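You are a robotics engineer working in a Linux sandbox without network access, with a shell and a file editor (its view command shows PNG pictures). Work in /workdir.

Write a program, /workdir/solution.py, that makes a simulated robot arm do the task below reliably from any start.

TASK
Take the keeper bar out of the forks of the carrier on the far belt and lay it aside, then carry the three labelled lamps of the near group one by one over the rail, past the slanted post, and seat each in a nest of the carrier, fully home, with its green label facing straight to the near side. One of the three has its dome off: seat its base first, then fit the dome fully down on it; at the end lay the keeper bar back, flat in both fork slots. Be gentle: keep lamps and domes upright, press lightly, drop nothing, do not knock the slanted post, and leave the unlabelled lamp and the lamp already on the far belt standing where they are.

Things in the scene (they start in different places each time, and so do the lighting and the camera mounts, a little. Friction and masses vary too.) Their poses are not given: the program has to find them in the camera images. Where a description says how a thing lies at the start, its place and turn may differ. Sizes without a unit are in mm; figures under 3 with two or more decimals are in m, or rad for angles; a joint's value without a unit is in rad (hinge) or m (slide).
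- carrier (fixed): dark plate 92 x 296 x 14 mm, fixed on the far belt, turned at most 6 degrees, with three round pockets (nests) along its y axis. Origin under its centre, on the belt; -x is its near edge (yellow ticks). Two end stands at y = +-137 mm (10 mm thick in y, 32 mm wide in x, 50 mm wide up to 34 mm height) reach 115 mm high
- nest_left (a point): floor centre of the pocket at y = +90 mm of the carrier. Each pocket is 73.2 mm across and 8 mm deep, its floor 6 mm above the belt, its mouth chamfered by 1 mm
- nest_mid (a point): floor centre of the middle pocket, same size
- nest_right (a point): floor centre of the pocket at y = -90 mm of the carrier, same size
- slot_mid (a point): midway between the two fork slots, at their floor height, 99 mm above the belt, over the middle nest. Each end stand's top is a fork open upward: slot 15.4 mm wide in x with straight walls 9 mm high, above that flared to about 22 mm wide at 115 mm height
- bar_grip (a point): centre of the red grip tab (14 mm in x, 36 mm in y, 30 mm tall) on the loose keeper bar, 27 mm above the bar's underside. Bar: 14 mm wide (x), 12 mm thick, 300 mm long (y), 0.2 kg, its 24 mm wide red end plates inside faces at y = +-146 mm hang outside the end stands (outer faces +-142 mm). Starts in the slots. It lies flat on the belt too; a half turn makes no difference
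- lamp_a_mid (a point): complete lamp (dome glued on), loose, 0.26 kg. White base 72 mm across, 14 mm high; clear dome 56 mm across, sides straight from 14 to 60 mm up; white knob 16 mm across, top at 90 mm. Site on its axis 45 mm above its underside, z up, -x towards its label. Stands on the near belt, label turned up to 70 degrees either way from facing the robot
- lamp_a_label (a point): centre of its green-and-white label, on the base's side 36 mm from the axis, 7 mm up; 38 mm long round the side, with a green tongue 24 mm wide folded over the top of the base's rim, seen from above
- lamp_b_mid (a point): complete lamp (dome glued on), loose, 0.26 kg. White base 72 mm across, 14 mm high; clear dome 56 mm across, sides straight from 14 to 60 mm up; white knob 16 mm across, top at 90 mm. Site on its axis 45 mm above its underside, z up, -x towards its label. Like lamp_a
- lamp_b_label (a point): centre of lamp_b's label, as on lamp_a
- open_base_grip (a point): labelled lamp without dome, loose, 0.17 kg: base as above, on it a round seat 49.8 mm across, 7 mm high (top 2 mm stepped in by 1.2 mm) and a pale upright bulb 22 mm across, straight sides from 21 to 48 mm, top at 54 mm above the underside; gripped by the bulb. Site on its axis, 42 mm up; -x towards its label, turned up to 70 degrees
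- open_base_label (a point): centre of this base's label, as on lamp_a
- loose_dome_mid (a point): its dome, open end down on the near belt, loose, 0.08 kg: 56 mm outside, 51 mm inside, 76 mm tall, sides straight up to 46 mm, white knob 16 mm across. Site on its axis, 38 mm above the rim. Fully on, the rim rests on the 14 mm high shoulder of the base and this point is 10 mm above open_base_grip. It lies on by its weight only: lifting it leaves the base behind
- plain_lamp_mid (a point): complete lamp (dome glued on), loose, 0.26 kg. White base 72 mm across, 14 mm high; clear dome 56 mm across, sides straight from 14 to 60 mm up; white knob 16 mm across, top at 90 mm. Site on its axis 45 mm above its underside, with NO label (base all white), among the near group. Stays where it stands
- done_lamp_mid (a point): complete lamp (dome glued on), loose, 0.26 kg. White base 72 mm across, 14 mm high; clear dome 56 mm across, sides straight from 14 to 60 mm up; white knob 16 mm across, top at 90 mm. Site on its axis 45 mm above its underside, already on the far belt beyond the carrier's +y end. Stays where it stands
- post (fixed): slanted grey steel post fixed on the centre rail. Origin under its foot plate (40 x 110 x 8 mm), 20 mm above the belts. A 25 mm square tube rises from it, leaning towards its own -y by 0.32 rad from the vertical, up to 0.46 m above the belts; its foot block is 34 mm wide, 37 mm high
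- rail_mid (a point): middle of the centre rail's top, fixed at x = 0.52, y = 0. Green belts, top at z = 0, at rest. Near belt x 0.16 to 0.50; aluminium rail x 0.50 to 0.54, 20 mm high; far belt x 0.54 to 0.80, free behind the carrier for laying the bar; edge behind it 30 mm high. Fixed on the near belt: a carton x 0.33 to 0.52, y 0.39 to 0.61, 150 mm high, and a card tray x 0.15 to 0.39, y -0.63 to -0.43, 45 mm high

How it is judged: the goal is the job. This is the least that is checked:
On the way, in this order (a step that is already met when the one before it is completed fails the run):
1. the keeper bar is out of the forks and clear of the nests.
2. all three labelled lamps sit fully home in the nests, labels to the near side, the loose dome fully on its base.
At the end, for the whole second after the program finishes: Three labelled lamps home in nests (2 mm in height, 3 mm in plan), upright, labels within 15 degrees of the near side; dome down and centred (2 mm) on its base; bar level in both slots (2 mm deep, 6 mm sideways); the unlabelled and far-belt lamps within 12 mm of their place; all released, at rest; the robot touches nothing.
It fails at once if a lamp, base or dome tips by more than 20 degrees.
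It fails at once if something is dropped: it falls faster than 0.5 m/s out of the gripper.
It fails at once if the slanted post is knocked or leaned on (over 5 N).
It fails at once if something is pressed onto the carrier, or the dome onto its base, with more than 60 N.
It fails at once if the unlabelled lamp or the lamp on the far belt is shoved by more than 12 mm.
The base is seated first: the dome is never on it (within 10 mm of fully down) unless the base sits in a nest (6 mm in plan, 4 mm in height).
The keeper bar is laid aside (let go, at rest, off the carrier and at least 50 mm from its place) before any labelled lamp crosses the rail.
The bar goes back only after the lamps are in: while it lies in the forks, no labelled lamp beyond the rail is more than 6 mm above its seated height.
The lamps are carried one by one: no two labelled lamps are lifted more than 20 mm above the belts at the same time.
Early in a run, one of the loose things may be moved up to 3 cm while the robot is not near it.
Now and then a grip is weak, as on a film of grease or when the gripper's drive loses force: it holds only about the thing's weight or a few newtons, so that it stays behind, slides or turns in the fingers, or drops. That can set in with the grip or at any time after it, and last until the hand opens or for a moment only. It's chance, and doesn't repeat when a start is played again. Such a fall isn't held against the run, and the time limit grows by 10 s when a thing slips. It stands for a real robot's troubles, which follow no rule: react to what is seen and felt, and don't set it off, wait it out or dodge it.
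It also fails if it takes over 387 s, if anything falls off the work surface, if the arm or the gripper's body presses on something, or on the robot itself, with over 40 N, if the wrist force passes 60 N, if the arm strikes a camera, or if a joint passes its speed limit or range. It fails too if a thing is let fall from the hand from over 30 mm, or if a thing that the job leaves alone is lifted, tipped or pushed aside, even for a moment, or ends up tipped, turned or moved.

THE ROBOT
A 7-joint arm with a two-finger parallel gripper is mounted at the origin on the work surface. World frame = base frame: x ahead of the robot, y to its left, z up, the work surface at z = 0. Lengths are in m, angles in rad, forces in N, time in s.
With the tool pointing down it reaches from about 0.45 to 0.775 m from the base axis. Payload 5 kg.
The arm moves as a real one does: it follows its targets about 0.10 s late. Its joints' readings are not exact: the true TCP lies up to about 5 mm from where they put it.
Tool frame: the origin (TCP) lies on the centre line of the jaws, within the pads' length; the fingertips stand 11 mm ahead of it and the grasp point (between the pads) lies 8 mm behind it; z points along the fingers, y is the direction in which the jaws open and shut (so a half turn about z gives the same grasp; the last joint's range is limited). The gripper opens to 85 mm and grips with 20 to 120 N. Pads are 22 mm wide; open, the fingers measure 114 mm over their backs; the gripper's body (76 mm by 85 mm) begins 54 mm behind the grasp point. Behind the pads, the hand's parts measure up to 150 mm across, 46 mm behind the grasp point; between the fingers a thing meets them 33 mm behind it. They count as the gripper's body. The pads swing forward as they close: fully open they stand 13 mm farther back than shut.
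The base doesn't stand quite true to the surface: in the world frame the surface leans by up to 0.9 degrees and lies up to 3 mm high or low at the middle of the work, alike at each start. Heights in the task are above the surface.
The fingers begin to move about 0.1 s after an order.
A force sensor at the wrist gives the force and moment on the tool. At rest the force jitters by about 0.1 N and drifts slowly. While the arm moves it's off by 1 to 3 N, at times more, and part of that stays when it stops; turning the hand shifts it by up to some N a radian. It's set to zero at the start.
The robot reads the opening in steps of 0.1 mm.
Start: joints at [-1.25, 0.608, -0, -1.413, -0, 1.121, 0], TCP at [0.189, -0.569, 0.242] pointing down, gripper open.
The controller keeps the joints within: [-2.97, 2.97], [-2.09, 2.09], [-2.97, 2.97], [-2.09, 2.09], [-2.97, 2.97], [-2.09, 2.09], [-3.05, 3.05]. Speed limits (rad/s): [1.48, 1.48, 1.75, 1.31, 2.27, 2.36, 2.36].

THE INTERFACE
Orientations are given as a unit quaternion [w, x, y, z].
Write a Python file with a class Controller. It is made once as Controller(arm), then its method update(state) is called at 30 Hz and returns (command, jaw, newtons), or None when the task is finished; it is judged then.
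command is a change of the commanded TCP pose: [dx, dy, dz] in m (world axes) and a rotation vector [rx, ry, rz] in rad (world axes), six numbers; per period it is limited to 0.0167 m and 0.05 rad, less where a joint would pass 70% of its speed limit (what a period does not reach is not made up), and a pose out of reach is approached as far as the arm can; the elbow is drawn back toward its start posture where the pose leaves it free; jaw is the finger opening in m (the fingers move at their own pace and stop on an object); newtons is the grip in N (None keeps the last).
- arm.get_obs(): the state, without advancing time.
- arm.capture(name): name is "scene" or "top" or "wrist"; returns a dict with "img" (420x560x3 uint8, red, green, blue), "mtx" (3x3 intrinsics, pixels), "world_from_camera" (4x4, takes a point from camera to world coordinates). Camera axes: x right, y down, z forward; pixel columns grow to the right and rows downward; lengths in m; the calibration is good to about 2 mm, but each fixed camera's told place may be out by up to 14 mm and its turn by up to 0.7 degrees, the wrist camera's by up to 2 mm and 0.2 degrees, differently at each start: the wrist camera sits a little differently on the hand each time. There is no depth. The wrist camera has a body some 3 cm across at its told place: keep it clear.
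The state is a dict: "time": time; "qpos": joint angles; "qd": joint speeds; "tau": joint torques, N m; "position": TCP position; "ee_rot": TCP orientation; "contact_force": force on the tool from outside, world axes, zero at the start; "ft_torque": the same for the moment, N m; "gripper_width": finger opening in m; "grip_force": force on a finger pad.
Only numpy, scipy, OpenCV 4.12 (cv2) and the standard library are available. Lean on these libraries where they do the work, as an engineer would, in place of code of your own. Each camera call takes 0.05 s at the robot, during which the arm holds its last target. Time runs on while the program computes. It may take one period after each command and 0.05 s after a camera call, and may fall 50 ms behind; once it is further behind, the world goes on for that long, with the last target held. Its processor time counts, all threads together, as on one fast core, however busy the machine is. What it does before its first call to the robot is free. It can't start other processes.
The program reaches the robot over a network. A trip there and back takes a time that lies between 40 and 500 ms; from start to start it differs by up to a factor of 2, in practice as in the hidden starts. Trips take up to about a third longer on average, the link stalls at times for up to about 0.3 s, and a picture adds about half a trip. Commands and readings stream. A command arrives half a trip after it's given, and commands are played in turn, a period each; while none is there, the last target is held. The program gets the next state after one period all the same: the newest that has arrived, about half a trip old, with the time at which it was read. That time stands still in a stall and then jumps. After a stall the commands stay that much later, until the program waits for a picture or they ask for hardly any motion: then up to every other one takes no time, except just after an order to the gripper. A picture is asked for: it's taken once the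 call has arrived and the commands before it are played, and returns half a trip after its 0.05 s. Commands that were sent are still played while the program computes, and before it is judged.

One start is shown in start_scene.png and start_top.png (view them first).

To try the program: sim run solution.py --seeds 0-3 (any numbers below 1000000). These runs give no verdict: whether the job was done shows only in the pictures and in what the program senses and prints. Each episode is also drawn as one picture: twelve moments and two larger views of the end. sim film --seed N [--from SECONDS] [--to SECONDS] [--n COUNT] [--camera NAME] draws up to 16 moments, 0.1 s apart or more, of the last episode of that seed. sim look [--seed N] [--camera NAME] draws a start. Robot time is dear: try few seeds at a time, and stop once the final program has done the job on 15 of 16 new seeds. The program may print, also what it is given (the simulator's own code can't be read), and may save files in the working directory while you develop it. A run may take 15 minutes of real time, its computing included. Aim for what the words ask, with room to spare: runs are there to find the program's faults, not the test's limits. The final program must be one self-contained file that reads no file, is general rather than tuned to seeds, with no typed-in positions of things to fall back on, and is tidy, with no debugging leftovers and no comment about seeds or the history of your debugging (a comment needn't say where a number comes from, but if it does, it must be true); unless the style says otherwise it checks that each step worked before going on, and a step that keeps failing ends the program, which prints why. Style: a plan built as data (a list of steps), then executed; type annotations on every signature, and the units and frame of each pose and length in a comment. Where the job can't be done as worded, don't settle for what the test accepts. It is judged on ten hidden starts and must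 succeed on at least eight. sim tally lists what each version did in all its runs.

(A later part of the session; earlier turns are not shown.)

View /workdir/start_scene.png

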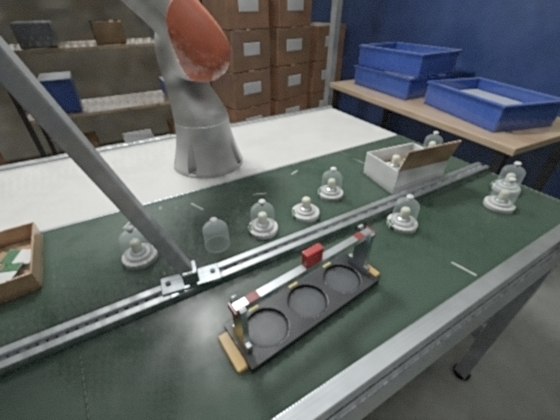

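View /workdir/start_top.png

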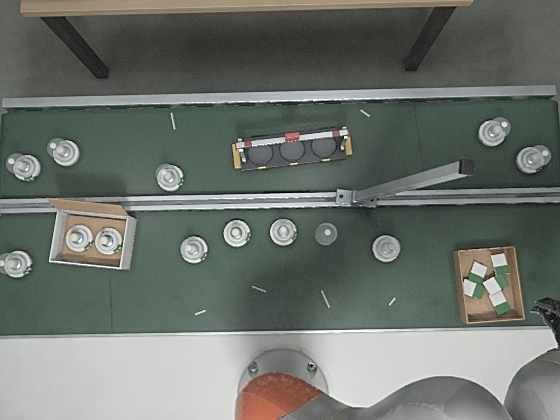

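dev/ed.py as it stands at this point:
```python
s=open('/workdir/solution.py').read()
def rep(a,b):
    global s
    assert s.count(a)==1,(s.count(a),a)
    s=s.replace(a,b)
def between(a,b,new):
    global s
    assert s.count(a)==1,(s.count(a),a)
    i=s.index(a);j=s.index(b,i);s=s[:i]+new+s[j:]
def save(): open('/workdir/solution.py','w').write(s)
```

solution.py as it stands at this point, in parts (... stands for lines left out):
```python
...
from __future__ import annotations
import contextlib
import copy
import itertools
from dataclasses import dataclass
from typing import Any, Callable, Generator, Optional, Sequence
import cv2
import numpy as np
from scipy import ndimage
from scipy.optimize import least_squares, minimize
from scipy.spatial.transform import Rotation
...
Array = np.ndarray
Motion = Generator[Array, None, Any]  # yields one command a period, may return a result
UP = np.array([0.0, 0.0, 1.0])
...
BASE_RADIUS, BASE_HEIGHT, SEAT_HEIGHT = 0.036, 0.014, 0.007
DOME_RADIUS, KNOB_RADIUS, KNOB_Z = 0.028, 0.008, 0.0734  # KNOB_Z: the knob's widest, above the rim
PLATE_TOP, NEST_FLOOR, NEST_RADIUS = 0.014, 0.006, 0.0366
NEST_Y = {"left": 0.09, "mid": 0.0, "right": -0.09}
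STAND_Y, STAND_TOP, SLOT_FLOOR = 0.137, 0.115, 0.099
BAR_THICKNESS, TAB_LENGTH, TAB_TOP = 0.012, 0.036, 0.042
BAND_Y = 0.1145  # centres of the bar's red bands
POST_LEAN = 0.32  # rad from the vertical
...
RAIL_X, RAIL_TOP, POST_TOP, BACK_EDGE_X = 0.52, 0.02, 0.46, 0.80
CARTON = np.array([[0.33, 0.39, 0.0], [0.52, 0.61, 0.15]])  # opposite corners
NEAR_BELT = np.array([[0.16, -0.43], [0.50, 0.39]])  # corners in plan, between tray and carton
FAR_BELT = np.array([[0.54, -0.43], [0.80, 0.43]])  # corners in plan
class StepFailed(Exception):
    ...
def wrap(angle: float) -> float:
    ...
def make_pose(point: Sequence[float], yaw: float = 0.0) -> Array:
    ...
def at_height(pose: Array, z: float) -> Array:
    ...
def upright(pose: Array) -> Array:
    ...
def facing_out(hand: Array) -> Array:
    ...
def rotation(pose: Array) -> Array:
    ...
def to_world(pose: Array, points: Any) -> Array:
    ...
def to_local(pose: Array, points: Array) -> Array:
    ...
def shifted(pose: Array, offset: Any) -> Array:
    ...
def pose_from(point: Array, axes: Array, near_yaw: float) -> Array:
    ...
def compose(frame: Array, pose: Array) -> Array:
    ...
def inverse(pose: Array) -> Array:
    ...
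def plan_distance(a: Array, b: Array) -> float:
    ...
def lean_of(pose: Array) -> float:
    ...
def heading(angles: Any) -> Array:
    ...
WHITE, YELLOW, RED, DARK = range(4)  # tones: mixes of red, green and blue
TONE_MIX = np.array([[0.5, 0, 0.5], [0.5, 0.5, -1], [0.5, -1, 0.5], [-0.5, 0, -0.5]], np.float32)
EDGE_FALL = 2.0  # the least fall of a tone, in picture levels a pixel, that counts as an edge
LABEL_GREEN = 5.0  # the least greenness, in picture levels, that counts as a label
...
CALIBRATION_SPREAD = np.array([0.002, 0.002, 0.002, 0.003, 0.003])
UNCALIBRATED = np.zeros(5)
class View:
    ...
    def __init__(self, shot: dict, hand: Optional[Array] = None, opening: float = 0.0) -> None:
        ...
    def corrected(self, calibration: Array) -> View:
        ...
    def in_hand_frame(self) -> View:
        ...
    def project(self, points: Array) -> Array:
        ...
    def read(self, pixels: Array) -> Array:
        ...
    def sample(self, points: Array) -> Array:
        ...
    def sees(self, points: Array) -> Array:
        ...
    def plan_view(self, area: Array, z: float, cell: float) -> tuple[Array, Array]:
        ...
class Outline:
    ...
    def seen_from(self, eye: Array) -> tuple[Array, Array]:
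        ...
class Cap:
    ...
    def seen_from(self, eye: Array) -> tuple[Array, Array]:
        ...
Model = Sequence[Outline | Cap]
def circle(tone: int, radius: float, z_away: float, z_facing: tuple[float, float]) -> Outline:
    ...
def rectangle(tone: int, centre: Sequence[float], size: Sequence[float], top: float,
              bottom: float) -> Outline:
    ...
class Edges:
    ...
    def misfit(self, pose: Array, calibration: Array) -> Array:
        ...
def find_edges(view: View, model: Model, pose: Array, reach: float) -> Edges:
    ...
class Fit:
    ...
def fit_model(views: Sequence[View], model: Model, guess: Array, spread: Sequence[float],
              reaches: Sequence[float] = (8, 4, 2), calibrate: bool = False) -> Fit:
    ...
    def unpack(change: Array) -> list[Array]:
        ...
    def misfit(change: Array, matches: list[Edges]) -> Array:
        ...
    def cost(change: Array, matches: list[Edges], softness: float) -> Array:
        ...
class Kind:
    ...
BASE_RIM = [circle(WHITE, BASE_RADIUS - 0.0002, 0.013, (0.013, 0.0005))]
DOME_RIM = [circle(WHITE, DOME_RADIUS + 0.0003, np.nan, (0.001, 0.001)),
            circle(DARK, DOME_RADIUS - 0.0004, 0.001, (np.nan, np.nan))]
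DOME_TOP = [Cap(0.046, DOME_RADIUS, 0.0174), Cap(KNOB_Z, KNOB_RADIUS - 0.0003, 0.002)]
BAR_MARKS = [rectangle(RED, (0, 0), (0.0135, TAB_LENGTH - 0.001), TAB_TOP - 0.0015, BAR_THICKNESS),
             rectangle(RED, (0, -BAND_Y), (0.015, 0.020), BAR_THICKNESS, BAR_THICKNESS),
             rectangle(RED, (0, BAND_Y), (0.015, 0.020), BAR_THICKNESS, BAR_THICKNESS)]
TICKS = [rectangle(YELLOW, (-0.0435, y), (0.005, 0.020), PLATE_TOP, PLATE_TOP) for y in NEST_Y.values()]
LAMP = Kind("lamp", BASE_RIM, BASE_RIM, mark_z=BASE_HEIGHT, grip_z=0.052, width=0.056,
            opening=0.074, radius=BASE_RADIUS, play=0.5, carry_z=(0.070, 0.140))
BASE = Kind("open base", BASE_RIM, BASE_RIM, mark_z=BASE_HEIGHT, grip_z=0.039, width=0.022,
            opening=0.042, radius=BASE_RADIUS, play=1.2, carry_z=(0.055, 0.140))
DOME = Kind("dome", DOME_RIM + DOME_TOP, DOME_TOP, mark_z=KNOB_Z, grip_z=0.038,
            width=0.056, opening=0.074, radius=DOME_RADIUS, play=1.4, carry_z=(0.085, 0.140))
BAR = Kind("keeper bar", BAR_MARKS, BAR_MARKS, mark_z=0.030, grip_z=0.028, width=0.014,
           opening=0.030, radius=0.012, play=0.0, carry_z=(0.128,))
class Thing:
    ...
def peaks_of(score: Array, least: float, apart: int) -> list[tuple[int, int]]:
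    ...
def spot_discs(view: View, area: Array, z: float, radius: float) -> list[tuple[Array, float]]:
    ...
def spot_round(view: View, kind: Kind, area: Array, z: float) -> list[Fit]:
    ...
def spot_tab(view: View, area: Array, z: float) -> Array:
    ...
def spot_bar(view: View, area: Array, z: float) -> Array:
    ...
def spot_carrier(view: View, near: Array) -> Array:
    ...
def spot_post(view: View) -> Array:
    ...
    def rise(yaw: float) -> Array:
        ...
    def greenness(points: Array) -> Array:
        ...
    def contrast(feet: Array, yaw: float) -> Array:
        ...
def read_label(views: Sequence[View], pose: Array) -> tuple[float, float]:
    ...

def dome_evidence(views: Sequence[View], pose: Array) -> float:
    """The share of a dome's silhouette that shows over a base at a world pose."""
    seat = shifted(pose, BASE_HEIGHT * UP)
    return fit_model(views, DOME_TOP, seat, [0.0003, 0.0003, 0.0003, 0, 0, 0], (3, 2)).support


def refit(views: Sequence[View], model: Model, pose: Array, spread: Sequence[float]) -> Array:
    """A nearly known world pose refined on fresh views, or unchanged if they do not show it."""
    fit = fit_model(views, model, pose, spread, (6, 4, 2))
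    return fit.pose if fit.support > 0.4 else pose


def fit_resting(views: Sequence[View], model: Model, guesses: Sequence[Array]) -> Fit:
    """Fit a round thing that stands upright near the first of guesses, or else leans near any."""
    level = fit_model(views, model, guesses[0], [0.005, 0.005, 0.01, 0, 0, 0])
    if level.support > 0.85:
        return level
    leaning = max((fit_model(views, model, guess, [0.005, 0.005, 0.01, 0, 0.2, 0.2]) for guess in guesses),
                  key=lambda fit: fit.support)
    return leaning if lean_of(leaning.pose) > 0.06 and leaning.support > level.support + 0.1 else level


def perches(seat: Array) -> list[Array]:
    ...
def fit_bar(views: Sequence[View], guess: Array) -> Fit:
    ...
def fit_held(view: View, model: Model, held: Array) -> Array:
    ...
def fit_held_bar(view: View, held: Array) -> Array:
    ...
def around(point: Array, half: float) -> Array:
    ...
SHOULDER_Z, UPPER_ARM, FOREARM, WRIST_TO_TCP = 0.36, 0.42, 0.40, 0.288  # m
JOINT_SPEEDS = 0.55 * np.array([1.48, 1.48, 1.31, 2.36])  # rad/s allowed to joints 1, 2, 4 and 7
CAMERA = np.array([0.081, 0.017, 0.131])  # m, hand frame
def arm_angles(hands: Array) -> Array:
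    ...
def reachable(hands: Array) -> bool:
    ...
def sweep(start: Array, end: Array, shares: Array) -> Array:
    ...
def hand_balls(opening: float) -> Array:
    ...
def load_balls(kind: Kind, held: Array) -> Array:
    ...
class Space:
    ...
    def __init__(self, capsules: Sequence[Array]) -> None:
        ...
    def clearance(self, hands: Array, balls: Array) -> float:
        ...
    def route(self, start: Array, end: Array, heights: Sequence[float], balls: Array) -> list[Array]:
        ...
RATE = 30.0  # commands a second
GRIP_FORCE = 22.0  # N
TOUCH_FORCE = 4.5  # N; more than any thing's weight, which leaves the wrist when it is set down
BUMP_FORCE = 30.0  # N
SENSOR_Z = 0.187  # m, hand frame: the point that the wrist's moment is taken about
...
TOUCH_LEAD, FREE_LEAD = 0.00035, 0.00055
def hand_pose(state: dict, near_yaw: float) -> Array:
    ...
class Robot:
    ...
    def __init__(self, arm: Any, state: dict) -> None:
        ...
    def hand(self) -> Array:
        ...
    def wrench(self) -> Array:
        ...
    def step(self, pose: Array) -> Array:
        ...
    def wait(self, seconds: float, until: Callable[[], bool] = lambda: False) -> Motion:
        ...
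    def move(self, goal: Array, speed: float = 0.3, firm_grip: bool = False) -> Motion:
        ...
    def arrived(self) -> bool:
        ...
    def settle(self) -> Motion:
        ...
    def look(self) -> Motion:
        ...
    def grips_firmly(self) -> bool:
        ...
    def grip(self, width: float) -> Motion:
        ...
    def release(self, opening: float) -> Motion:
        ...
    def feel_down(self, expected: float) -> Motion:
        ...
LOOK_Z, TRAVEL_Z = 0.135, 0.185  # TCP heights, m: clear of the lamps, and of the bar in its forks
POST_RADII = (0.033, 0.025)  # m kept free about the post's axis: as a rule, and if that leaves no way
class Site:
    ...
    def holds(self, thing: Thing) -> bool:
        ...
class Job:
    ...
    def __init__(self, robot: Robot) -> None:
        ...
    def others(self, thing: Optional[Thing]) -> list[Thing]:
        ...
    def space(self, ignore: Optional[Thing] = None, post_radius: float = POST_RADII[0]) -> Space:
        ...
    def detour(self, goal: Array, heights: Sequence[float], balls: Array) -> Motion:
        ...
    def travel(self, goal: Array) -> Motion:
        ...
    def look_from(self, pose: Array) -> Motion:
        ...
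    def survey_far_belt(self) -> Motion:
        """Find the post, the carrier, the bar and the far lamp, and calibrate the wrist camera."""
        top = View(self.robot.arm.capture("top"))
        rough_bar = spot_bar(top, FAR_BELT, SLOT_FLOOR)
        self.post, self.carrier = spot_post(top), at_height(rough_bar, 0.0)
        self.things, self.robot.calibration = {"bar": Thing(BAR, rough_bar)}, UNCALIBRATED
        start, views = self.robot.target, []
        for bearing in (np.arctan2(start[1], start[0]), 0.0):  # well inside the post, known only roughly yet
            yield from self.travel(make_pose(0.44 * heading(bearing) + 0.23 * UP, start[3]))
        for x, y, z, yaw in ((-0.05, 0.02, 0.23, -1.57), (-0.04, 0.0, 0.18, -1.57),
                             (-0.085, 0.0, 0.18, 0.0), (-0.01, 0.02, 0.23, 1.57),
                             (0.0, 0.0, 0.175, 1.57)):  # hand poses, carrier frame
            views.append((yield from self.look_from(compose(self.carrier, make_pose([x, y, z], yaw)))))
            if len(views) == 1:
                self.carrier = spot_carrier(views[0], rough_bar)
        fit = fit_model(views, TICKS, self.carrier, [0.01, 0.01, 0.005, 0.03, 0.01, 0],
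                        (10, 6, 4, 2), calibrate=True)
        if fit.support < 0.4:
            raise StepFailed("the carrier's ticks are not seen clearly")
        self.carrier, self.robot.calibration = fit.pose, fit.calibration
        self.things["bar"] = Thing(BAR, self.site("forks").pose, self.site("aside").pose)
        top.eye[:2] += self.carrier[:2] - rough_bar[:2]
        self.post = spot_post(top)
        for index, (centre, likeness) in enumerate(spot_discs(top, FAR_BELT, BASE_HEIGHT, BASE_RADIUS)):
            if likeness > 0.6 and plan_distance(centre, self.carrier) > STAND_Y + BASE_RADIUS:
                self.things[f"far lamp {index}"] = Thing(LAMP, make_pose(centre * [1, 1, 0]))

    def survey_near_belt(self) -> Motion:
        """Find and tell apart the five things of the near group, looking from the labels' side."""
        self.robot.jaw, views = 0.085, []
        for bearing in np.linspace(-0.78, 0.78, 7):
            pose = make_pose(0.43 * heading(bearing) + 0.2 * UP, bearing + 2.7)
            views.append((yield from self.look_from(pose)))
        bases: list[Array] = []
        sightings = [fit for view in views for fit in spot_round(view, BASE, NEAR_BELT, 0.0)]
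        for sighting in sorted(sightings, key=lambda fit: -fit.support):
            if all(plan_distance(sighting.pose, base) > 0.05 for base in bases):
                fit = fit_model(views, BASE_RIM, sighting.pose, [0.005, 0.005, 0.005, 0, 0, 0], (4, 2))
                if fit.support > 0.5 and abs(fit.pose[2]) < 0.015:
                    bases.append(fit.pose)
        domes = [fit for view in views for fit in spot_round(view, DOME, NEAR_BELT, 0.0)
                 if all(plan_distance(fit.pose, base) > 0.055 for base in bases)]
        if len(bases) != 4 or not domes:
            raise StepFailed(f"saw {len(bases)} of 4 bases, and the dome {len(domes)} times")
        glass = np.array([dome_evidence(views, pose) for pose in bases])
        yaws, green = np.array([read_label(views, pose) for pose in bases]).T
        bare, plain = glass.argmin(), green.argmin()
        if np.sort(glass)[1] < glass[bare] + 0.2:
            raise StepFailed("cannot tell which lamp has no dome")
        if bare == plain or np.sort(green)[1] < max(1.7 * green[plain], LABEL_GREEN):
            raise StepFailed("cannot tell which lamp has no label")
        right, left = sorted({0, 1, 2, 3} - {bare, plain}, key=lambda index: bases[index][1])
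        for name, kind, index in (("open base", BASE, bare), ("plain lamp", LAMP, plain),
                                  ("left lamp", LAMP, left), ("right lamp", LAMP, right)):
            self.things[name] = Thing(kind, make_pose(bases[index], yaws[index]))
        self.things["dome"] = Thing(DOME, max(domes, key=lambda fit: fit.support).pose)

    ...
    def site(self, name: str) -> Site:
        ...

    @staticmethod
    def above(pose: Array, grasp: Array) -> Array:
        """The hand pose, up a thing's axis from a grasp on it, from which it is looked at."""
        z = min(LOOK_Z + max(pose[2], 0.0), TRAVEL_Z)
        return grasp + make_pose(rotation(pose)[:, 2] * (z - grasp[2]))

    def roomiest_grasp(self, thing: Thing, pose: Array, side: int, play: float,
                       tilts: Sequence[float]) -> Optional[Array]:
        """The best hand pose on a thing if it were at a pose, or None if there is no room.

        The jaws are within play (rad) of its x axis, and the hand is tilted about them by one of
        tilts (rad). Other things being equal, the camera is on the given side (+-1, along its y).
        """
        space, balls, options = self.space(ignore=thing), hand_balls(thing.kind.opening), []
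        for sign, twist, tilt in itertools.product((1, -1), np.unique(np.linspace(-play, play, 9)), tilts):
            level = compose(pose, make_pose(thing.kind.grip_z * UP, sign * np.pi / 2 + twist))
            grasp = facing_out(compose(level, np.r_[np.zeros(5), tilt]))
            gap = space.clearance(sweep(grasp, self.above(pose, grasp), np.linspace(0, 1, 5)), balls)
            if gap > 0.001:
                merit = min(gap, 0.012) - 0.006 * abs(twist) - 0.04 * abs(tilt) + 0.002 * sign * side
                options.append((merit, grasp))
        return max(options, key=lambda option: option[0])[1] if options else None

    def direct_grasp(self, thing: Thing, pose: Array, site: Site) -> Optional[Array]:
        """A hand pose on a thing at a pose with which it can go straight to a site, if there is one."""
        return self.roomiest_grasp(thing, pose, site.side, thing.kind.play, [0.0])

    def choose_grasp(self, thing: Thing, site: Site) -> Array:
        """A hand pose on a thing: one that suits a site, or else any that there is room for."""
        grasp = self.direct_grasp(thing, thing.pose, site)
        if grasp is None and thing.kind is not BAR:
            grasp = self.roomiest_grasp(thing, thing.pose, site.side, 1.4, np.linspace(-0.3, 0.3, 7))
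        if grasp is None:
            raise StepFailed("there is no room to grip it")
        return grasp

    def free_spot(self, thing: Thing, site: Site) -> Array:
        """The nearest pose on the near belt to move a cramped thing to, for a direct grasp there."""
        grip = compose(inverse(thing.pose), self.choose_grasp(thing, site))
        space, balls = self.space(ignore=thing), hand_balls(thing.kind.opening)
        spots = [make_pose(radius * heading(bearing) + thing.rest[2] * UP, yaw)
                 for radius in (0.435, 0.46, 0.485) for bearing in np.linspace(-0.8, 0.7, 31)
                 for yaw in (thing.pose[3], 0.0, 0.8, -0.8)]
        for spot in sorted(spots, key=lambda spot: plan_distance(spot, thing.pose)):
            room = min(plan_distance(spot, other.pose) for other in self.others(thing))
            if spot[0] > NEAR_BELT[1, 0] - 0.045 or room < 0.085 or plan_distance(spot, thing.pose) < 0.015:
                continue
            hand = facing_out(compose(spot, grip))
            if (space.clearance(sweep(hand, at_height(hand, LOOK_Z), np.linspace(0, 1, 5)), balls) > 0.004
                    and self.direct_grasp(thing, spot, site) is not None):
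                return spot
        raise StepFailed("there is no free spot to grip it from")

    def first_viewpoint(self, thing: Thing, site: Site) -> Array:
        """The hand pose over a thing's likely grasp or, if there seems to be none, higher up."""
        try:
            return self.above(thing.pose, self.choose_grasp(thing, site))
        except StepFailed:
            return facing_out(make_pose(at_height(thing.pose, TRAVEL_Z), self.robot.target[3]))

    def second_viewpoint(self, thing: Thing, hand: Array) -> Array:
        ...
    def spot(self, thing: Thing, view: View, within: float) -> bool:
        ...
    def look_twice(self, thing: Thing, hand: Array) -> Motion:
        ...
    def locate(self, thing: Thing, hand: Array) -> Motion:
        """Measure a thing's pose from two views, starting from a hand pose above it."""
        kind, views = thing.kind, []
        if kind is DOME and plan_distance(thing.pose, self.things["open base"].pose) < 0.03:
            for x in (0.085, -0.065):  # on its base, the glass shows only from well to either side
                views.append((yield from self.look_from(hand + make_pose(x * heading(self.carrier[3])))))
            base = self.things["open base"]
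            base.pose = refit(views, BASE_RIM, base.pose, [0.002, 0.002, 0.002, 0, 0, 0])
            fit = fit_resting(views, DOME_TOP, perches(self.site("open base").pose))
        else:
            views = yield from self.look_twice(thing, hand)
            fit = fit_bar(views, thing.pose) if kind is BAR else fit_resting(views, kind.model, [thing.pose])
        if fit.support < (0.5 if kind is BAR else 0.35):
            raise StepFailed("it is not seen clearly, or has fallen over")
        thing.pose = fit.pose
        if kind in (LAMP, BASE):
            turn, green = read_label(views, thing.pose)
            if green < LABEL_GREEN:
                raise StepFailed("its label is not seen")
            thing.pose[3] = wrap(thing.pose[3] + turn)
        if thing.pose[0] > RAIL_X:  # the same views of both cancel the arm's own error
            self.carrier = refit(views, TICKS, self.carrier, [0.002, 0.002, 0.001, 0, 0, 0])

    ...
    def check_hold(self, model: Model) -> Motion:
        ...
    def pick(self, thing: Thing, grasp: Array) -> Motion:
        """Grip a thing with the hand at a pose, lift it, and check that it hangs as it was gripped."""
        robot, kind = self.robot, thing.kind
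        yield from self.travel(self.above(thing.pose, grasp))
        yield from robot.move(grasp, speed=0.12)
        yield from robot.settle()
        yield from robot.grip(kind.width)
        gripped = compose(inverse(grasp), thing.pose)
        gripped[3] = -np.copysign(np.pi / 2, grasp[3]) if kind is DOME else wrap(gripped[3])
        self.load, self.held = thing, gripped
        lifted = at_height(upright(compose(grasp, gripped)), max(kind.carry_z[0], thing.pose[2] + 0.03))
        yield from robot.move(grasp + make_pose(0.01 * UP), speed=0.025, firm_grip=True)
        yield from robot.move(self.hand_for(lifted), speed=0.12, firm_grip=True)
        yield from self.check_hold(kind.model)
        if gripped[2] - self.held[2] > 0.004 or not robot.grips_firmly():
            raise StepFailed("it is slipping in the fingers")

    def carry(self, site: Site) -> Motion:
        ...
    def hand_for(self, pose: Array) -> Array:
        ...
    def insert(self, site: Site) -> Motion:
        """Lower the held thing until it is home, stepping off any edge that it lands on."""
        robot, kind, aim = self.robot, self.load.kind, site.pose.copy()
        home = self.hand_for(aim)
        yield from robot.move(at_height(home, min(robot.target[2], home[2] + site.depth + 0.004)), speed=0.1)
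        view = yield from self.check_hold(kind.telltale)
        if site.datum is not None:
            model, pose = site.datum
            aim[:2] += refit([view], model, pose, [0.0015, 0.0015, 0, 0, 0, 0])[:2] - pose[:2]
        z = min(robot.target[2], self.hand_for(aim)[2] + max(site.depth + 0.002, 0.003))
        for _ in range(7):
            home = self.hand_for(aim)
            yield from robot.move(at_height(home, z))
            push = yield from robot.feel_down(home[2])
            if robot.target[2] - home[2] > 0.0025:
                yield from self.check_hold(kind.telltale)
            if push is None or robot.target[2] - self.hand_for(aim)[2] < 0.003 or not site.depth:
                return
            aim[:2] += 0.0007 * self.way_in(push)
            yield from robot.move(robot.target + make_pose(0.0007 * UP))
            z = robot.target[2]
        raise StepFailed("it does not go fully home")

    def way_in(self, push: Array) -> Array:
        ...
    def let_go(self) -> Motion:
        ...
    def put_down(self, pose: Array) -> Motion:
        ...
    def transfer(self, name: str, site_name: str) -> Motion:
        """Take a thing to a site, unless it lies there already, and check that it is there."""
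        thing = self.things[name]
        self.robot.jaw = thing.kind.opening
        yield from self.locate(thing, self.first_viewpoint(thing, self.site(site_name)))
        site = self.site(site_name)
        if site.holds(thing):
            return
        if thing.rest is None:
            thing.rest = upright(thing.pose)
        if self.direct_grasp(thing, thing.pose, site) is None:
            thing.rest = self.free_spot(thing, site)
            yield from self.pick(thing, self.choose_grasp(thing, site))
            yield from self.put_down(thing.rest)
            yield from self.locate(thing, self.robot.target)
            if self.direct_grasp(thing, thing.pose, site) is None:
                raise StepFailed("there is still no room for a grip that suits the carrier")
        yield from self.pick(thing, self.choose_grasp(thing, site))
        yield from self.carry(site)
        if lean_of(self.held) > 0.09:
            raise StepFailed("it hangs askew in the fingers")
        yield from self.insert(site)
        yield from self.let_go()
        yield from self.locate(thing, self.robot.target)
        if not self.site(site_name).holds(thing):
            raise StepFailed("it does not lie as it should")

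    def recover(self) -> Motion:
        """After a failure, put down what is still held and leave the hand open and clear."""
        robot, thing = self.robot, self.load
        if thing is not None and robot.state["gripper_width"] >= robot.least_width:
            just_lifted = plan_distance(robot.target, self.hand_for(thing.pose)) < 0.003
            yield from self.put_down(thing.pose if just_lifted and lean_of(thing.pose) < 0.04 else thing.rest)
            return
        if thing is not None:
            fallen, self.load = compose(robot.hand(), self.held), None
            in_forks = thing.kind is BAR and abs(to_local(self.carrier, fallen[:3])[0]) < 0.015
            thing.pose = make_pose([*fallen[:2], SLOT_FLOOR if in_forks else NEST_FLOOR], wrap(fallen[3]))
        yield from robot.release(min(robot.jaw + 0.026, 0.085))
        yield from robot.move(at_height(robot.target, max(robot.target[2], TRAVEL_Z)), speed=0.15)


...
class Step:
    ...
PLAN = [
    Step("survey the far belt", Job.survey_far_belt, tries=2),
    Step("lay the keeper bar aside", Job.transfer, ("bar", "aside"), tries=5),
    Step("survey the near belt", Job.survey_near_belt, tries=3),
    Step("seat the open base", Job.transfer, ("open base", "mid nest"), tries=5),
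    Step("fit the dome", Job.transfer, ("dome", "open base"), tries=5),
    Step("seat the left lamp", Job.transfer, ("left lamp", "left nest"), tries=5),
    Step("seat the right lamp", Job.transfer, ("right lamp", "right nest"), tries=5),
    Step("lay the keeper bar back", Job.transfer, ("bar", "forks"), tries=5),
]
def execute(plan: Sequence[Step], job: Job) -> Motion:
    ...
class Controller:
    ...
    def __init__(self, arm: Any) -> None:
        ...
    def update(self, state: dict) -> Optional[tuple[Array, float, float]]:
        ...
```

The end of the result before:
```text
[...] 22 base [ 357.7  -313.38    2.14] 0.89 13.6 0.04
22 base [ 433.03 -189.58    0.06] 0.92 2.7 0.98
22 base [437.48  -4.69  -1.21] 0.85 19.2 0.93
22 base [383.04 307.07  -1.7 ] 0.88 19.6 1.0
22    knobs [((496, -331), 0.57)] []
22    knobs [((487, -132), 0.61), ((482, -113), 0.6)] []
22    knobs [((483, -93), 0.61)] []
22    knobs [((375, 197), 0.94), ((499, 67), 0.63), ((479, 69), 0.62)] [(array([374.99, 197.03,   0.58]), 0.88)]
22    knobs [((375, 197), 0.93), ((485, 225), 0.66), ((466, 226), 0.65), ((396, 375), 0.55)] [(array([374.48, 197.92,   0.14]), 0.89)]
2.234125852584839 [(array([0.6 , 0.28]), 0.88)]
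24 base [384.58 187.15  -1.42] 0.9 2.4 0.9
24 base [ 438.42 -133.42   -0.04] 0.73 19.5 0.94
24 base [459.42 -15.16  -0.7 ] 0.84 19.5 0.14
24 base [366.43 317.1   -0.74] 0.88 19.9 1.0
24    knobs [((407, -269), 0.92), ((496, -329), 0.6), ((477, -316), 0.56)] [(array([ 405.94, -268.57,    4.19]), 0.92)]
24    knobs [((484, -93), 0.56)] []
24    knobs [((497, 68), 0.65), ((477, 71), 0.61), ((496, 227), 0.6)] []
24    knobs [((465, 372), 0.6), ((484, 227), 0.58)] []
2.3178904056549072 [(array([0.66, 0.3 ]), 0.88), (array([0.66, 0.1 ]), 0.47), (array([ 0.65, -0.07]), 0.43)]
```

```bash
cd /workdir/dev && python3 - <<'E'
from ed import *
between("        for index, (centre, likeness) in enumerate(spot_discs(top","    def survey_near_belt",'''        beyond_carrier = np.array([[FAR_BELT[0, 0], self.carrier[1] + STAND_Y + BASE_RADIUS], FAR_BELT[1]])
        for centre, _ in spot_discs(top, beyond_carrier, BASE_HEIGHT, BASE_RADIUS)[:1]:
            self.things["far lamp"] = Thing(LAMP, make_pose(centre * [1, 1, 0]))

''')
rep("            if all(plan_distance(sighting.pose, base) > 0.05 for base in bases):","            if len(bases) < 4 and all(plan_distance(sighting.pose, base) > 0.05 for base in bases):")
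rep("if len(bases) != 4 or","if len(bases) < 4 or")
between("def refit(","def fit_resting",'''def refit(views: Sequence[View], model: Model, pose: Array, z_spread: float) -> Array:
    """A nearly known world pose refined on fresh views, or unchanged if they do not show it.

    z_spread is how far its height may be out, m. The ticks stand alone and are sought more widely.
    """
    spread, reaches = (0.004, (14, 8, 4, 2)) if model is TICKS else (0.002, (8, 4, 2))
    fit = fit_model(views, model, pose, [spread, spread, z_spread, 0, 0, 0], reaches)
    return fit.pose if fit.support > 0.4 else pose


''')
rep("base.pose, [0.002, 0.002, 0.002, 0, 0, 0])","base.pose, 0.002)")
rep("self.carrier, [0.002, 0.002, 0.001, 0, 0, 0])","self.carrier, 0.001)")
rep("pose, [0.0015, 0.0015, 0, 0, 0, 0])","pose, 0.0)")
between("    def free_spot(","        spots = [",'''    def free_spot(self) -> Array:
        """A pose on the near belt where the held thing can be put down and then gripped directly."""
        thing, grip = self.load, inverse(self.held)
        space, balls = self.space(ignore=thing), hand_balls(thing.kind.opening)
''')
rep('''        for spot in sorted(spots, key=lambda spot: plan_distance(spot, thing.pose)):''','''        for spot in sorted([thing.rest, *spots], key=lambda spot: plan_distance(spot, thing.rest)):''')
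rep('''                return spot
''','''                return spot + make_pose(0.01 * plan_distance(spot, thing.rest) * UP)  # the belt may rise
''')
rep('''        gripped = compose(inverse(grasp), thing.pose)
        gripped[3] = -np.copysign(np.pi / 2, grasp[3]) if kind is DOME else wrap(gripped[3])
''','''        if kind is DOME:  # it has no front, so its x axis is taken to lie along the jaws
            thing.pose[3] = grasp[3] - np.copysign(np.pi / 2, grasp[3])
        gripped = compose(inverse(grasp), thing.pose)
        gripped[3] = wrap(gripped[3])
''')
rep('''            thing.rest = self.free_spot(thing, site)
''','')
rep("yield from self.put_down(thing.rest)\n","yield from self.put_down(self.free_spot())\n")
rep('''            just_lifted = plan_distance(robot.target, self.hand_for(thing.pose)) < 0.003
            yield from self.put_down(thing.pose if just_lifted and lean_of(thing.pose) < 0.04 else thing.rest)
''','''            if plan_distance(robot.target, self.hand_for(thing.pose)) < 0.003 and lean_of(thing.pose) < 0.04:
                yield from self.put_down(thing.pose)
            else:
                yield from self.put_down(thing.rest if thing.kind is BAR else self.free_spot())
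''')
rep('''        if thing.rest is None:
''','''        if thing.pose[0] < RAIL_X and lean_of(thing.pose) < 0.04:
''')
save()
E
cat mc.py; grep -n "rest" ../solution.py | grep -v "at rest"
```

```text
from l import *
import io,contextlib,collections,multiprocessing as mp
class R(Robot):
    def __init__(s): s.target=make_pose([.189,-.569,.242],-1.25);s.jaw=.085;s.least_width=0;s.state=dict(time=0,gripper_width=.085,grip_force=22);s.worst=1
    def hand(s): return s.target
    def move(s,g,speed=.3,firm_grip=False):
        w=sweep(s.target,g,np.linspace(0,1,12));j=s.job
        gap=Space([np.r_[j.post.ravel(),.018]]).clearance(w,hand_balls(s.jaw))
        if gap<0: print('HIT',gap,mm(s.target),mm(g))
        s.target=g;return;yield
    def settle(s): return;yield
    def grip(s,w): s.jaw=w;return;yield
    def release(s,o): s.jaw=o;return;yield
    def feel_down(s,z): s.target=at_height(s.target,z);return np.ones(6);yield
    def look(s): return;yield
class J(Job):
    def check_hold(s,m): return;yield
    def locate(s,t,h):
        if t.kind is DOME and t.pose[0]>.55:
            for x in (.085,-.065): yield from s.look_from(h+make_pose(x*heading(s.carrier[3])))
        else:
            yield from s.look_from(h);yield from s.look_from(s.second_viewpoint(t,h))
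        t.pose[3]=wrap(t.pose[3])
    def free_spot(s,*a): print('STAGE');return super().free_spot(*a)
S.refit=lambda v,m,p,sp:p
def one(seed):
    g=np.random.default_rng(seed);U=g.uniform
    while 1:
        P=U(.425,.51,(5,1))*heading(U(-.84,.84,5))
        ok=lambda P,d:min(plan_distance(a,b) for a,b in itertools.combinations(P,2))>d and P[:,0].max()<.46 and P[:,1].max()<.352
        if not ok(P,.092): continue
        P[g.integers(5)]+=U(.015,.03)*heading(U(0,6.3))
        if ok(P,.078): break
    r=R();j=J(r);r.job=j;j.carrier=make_pose([U(.62,.675),U(-.045,.045),0],U(-.105,.105));f=np.array([.52,U(-.23,-.165),.02]);j.post=np.array([f,f+.44*(np.tan(.32)*heading(U(-.22,.03)-np.pi/2)+UP)])
    j.things={'bar':Thing(BAR,j.site('forks').pose,j.site('aside').pose),'far':Thing(LAMP,make_pose([U(.58,.64),U(.27,.34),0]))}
    def far(j):
        for x,y,z,yaw in ((-0.05, 0.02, 0.23, -1.57), (-0.04, 0.0, 0.18, -1.57),(-0.085, 0.0, 0.18, 0.0), (-0.01, 0.02, 0.23, 1.57),(0.0, 0.0, 0.175, 1.57)): yield from j.look_from(compose(j.carrier,make_pose([x,y,z],yaw)))
    def near(j):
        r.jaw=.085
        for b in np.linspace(-.66,.66,5): yield from j.look_from(make_pose(.43*heading(b)+.2*UP,b+2.7))
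        for n,k,p in zip(('open base','plain lamp','dome','right lamp','left lamp'),(BASE,LAMP,DOME,LAMP,LAMP),list(P[:3])+sorted(P[3:],key=lambda p:p[1])): j.things[n]=Thing(k,make_pose(p,0 if k is DOME else U(-1.25,1.25)))
    o=io.StringIO();t=time.process_time()
    with contextlib.redirect_stdout(o): list(execute([Step('far',far),PLAN[1],Step('near',near)]+[Step(s.title,s.skill,s.arguments,1) for s in PLAN[3:]],j))
    o=o.getvalue();bad=[l for l in o.split('\n') if 'failed' in l or 'HIT' in l]
    return seed,bad,'STAGE' in o,time.process_time()-t,{n:mm(t.pose)[[0,1,3]].round().tolist() for n,t in j.things.items() if t.pose[0]<.5},(j.post[:,:2]*1e3).round().tolist()
if __name__=='__main__':
    with mp.Pool(4) as p: res=p.map(one,range(int(sys.argv[1])))
    for r in res:
        if r[1]: print(r[0],r[1][0],r[4],r[5])
    print(sum(bool(r[1]) for r in res),'bad; staged',sum(r[2] for r in res),'max cpu',max(r[3] for r in res))
302:    fall = -ndimage.gaussian_filter1d(profiles, 0.7 / step, axis=1, order=1, mode="nearest") / step
390:    rest: Optional[Array] = None  # world; a pose on a belt where it can be put down to grip it anew
520:def fit_resting(views: Sequence[View], model: Model, guesses: Sequence[Array]) -> Fit:
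741:        """Wait for the hand to come to rest, and make up any motion that it has lost."""
789:        rest = np.mean(readings, axis=0)
791:            push, z = self.wrench() - rest, self.state["position"][2]
997:        spots = [make_pose(radius * heading(bearing) + thing.rest[2] * UP, yaw)
1000:        for spot in sorted([thing.rest, *spots], key=lambda spot: plan_distance(spot, thing.rest)):
1007:                return spot + make_pose(0.01 * plan_distance(spot, thing.rest) * UP)  # the belt may rise
1040:            nearest = min(poses, key=lambda pose: plan_distance(pose, thing.pose))
1041:            thing.pose = make_pose(nearest, thing.pose[3])
1062:            fit = fit_resting(views, DOME_TOP, perches(self.site("open base").pose))
1065:            fit = fit_bar(views, thing.pose) if kind is BAR else fit_resting(views, kind.model, [thing.pose])
1180:            thing.rest = upright(thing.pose)
1204:                yield from self.put_down(thing.rest if thing.kind is BAR else self.free_spot())
```

```bash
cd /workdir/dev && python3 - <<'E'
from ed import *
rep("if thing.pose[0] < RAIL_X and lean_of(thing.pose) < 0.04:","if thing.pose[0] < RAIL_X:")
between("    def roomiest_grasp(","    def first_viewpoint",'''    def grasps(self, thing: Thing, pose: Array, play: float,
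               tilts: Sequence[float]) -> Iterator[tuple[Array, float]]:
        """Hand poses on a thing if it were at a pose, each with the gap (m) that it leaves to obstacles.

        The jaws are within play (rad) of its x axis, and the hand is tilted about them by one of tilts (rad).
        """
        space, balls = self.space(ignore=thing), hand_balls(thing.kind.opening)
        for sign, twist, tilt in itertools.product((1, -1), np.unique(np.linspace(-play, play, 9)), tilts):
            level = compose(pose, make_pose(thing.kind.grip_z * UP, sign * np.pi / 2 + twist))
            grasp = facing_out(compose(level, np.r_[np.zeros(5), tilt]))
            yield grasp, space.clearance(sweep(grasp, self.above(pose, grasp), np.linspace(0, 1, 5)), balls)

XX
''') if 0 else None
rep('''                       tilts: Sequence[float]) -> Optional[Array]:
        """The best hand pose on a thing if it were at a pose, or None if there is no room.
''','''                       tilts: Sequence[float] = (0.0,), least_gap: float = 0.001) -> Optional[Array]:
        """The best hand pose on a thing if it were at a pose, or None if none leaves least_gap (m).
''')
rep("if gap > 0.001:","if gap > least_gap:")
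rep('''    def direct_grasp(self, thing: Thing, pose: Array, site: Site) -> Optional[Array]:
        """A hand pose on a thing at a pose with which it can go straight to a site, if there is one."""
        return self.roomiest_grasp(thing, pose, site.side, thing.kind.play, [0.0])''','''    def direct_grasp(self, thing: Thing, site: Site) -> Optional[Array]:
        """A hand pose on a thing with which it can go straight to a site, if there is one."""
        return self.roomiest_grasp(thing, thing.pose, site.side, thing.kind.play)''')
import ed
ed.s=ed.s.replace("self.direct_grasp(thing, thing.pose, site)","self.direct_grasp(thing, site)")
rep(" or room < 0.085 or plan_distance(spot, thing.pose) < 0.015:"," or room < 0.085:")
rep("and self.direct_grasp(thing, spot, site) is not None):","and self.roomiest_grasp(thing, spot, 1, thing.kind.play, least_gap=0.004) is not None):")
save()
E
sed -i 's/U(.62,.675)/U(.598,.675)/; s/np.linspace(-.66,.66,5)/np.linspace(-.78,.78,7)/' mc.py
sed -i 's/^    def far(j):/    def far(j):\n        for b in (-1.25,0): yield from j.travel(make_pose(.44*heading(b)+.23*UP,-1.25))/' mc.py
time OMP_NUM_THREADS=1 python3 mc.py 400
```

```text
75   0.0 s  seat the left lamp: failed, there is no clear way for the hand {'plain lamp': [334.0, 333.0, 39.0], 'right lamp': [376.0, -273.0, 56.0], 'left lamp': [454.0, -210.0, 31.0]} [[520.0, -175.0], [492.0, -318.0]]
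101   0.0 s  fit the dome: failed, there is no room to grip it {'plain lamp': [332.0, -335.0, 24.0], 'dome': [453.0, -239.0, 0.0], 'right lamp': [428.0, -140.0, 7.0], 'left lamp': [423.0, 206.0, -58.0]} [[520.0, -213.0], [501.0, -358.0]]
112   0.0 s  seat the right lamp: failed, there is no clear way for the hand {'plain lamp': [460.0, -148.0, 61.0], 'right lamp': [425.0, -281.0, -58.0]} [[520.0, -167.0], [494.0, -311.0]]
368   0.0 s  seat the right lamp: failed, there is no clear way for the hand {'plain lamp': [387.0, 208.0, -41.0], 'right lamp': [460.0, -248.0, -306.0]} [[520.0, -167.0], [524.0, -313.0]]
390   0.0 s  seat the right lamp: failed, there is no clear way for the hand {'plain lamp': [369.0, -239.0, -34.0], 'right lamp': [460.0, -200.0, -9.0]} [[520.0, -169.0], [499.0, -313.0]]
5 bad; staged 134 max cpu 1.5560216760000003

real	1m2.982s
user	3m42.321s
sys	0m19.251s
```

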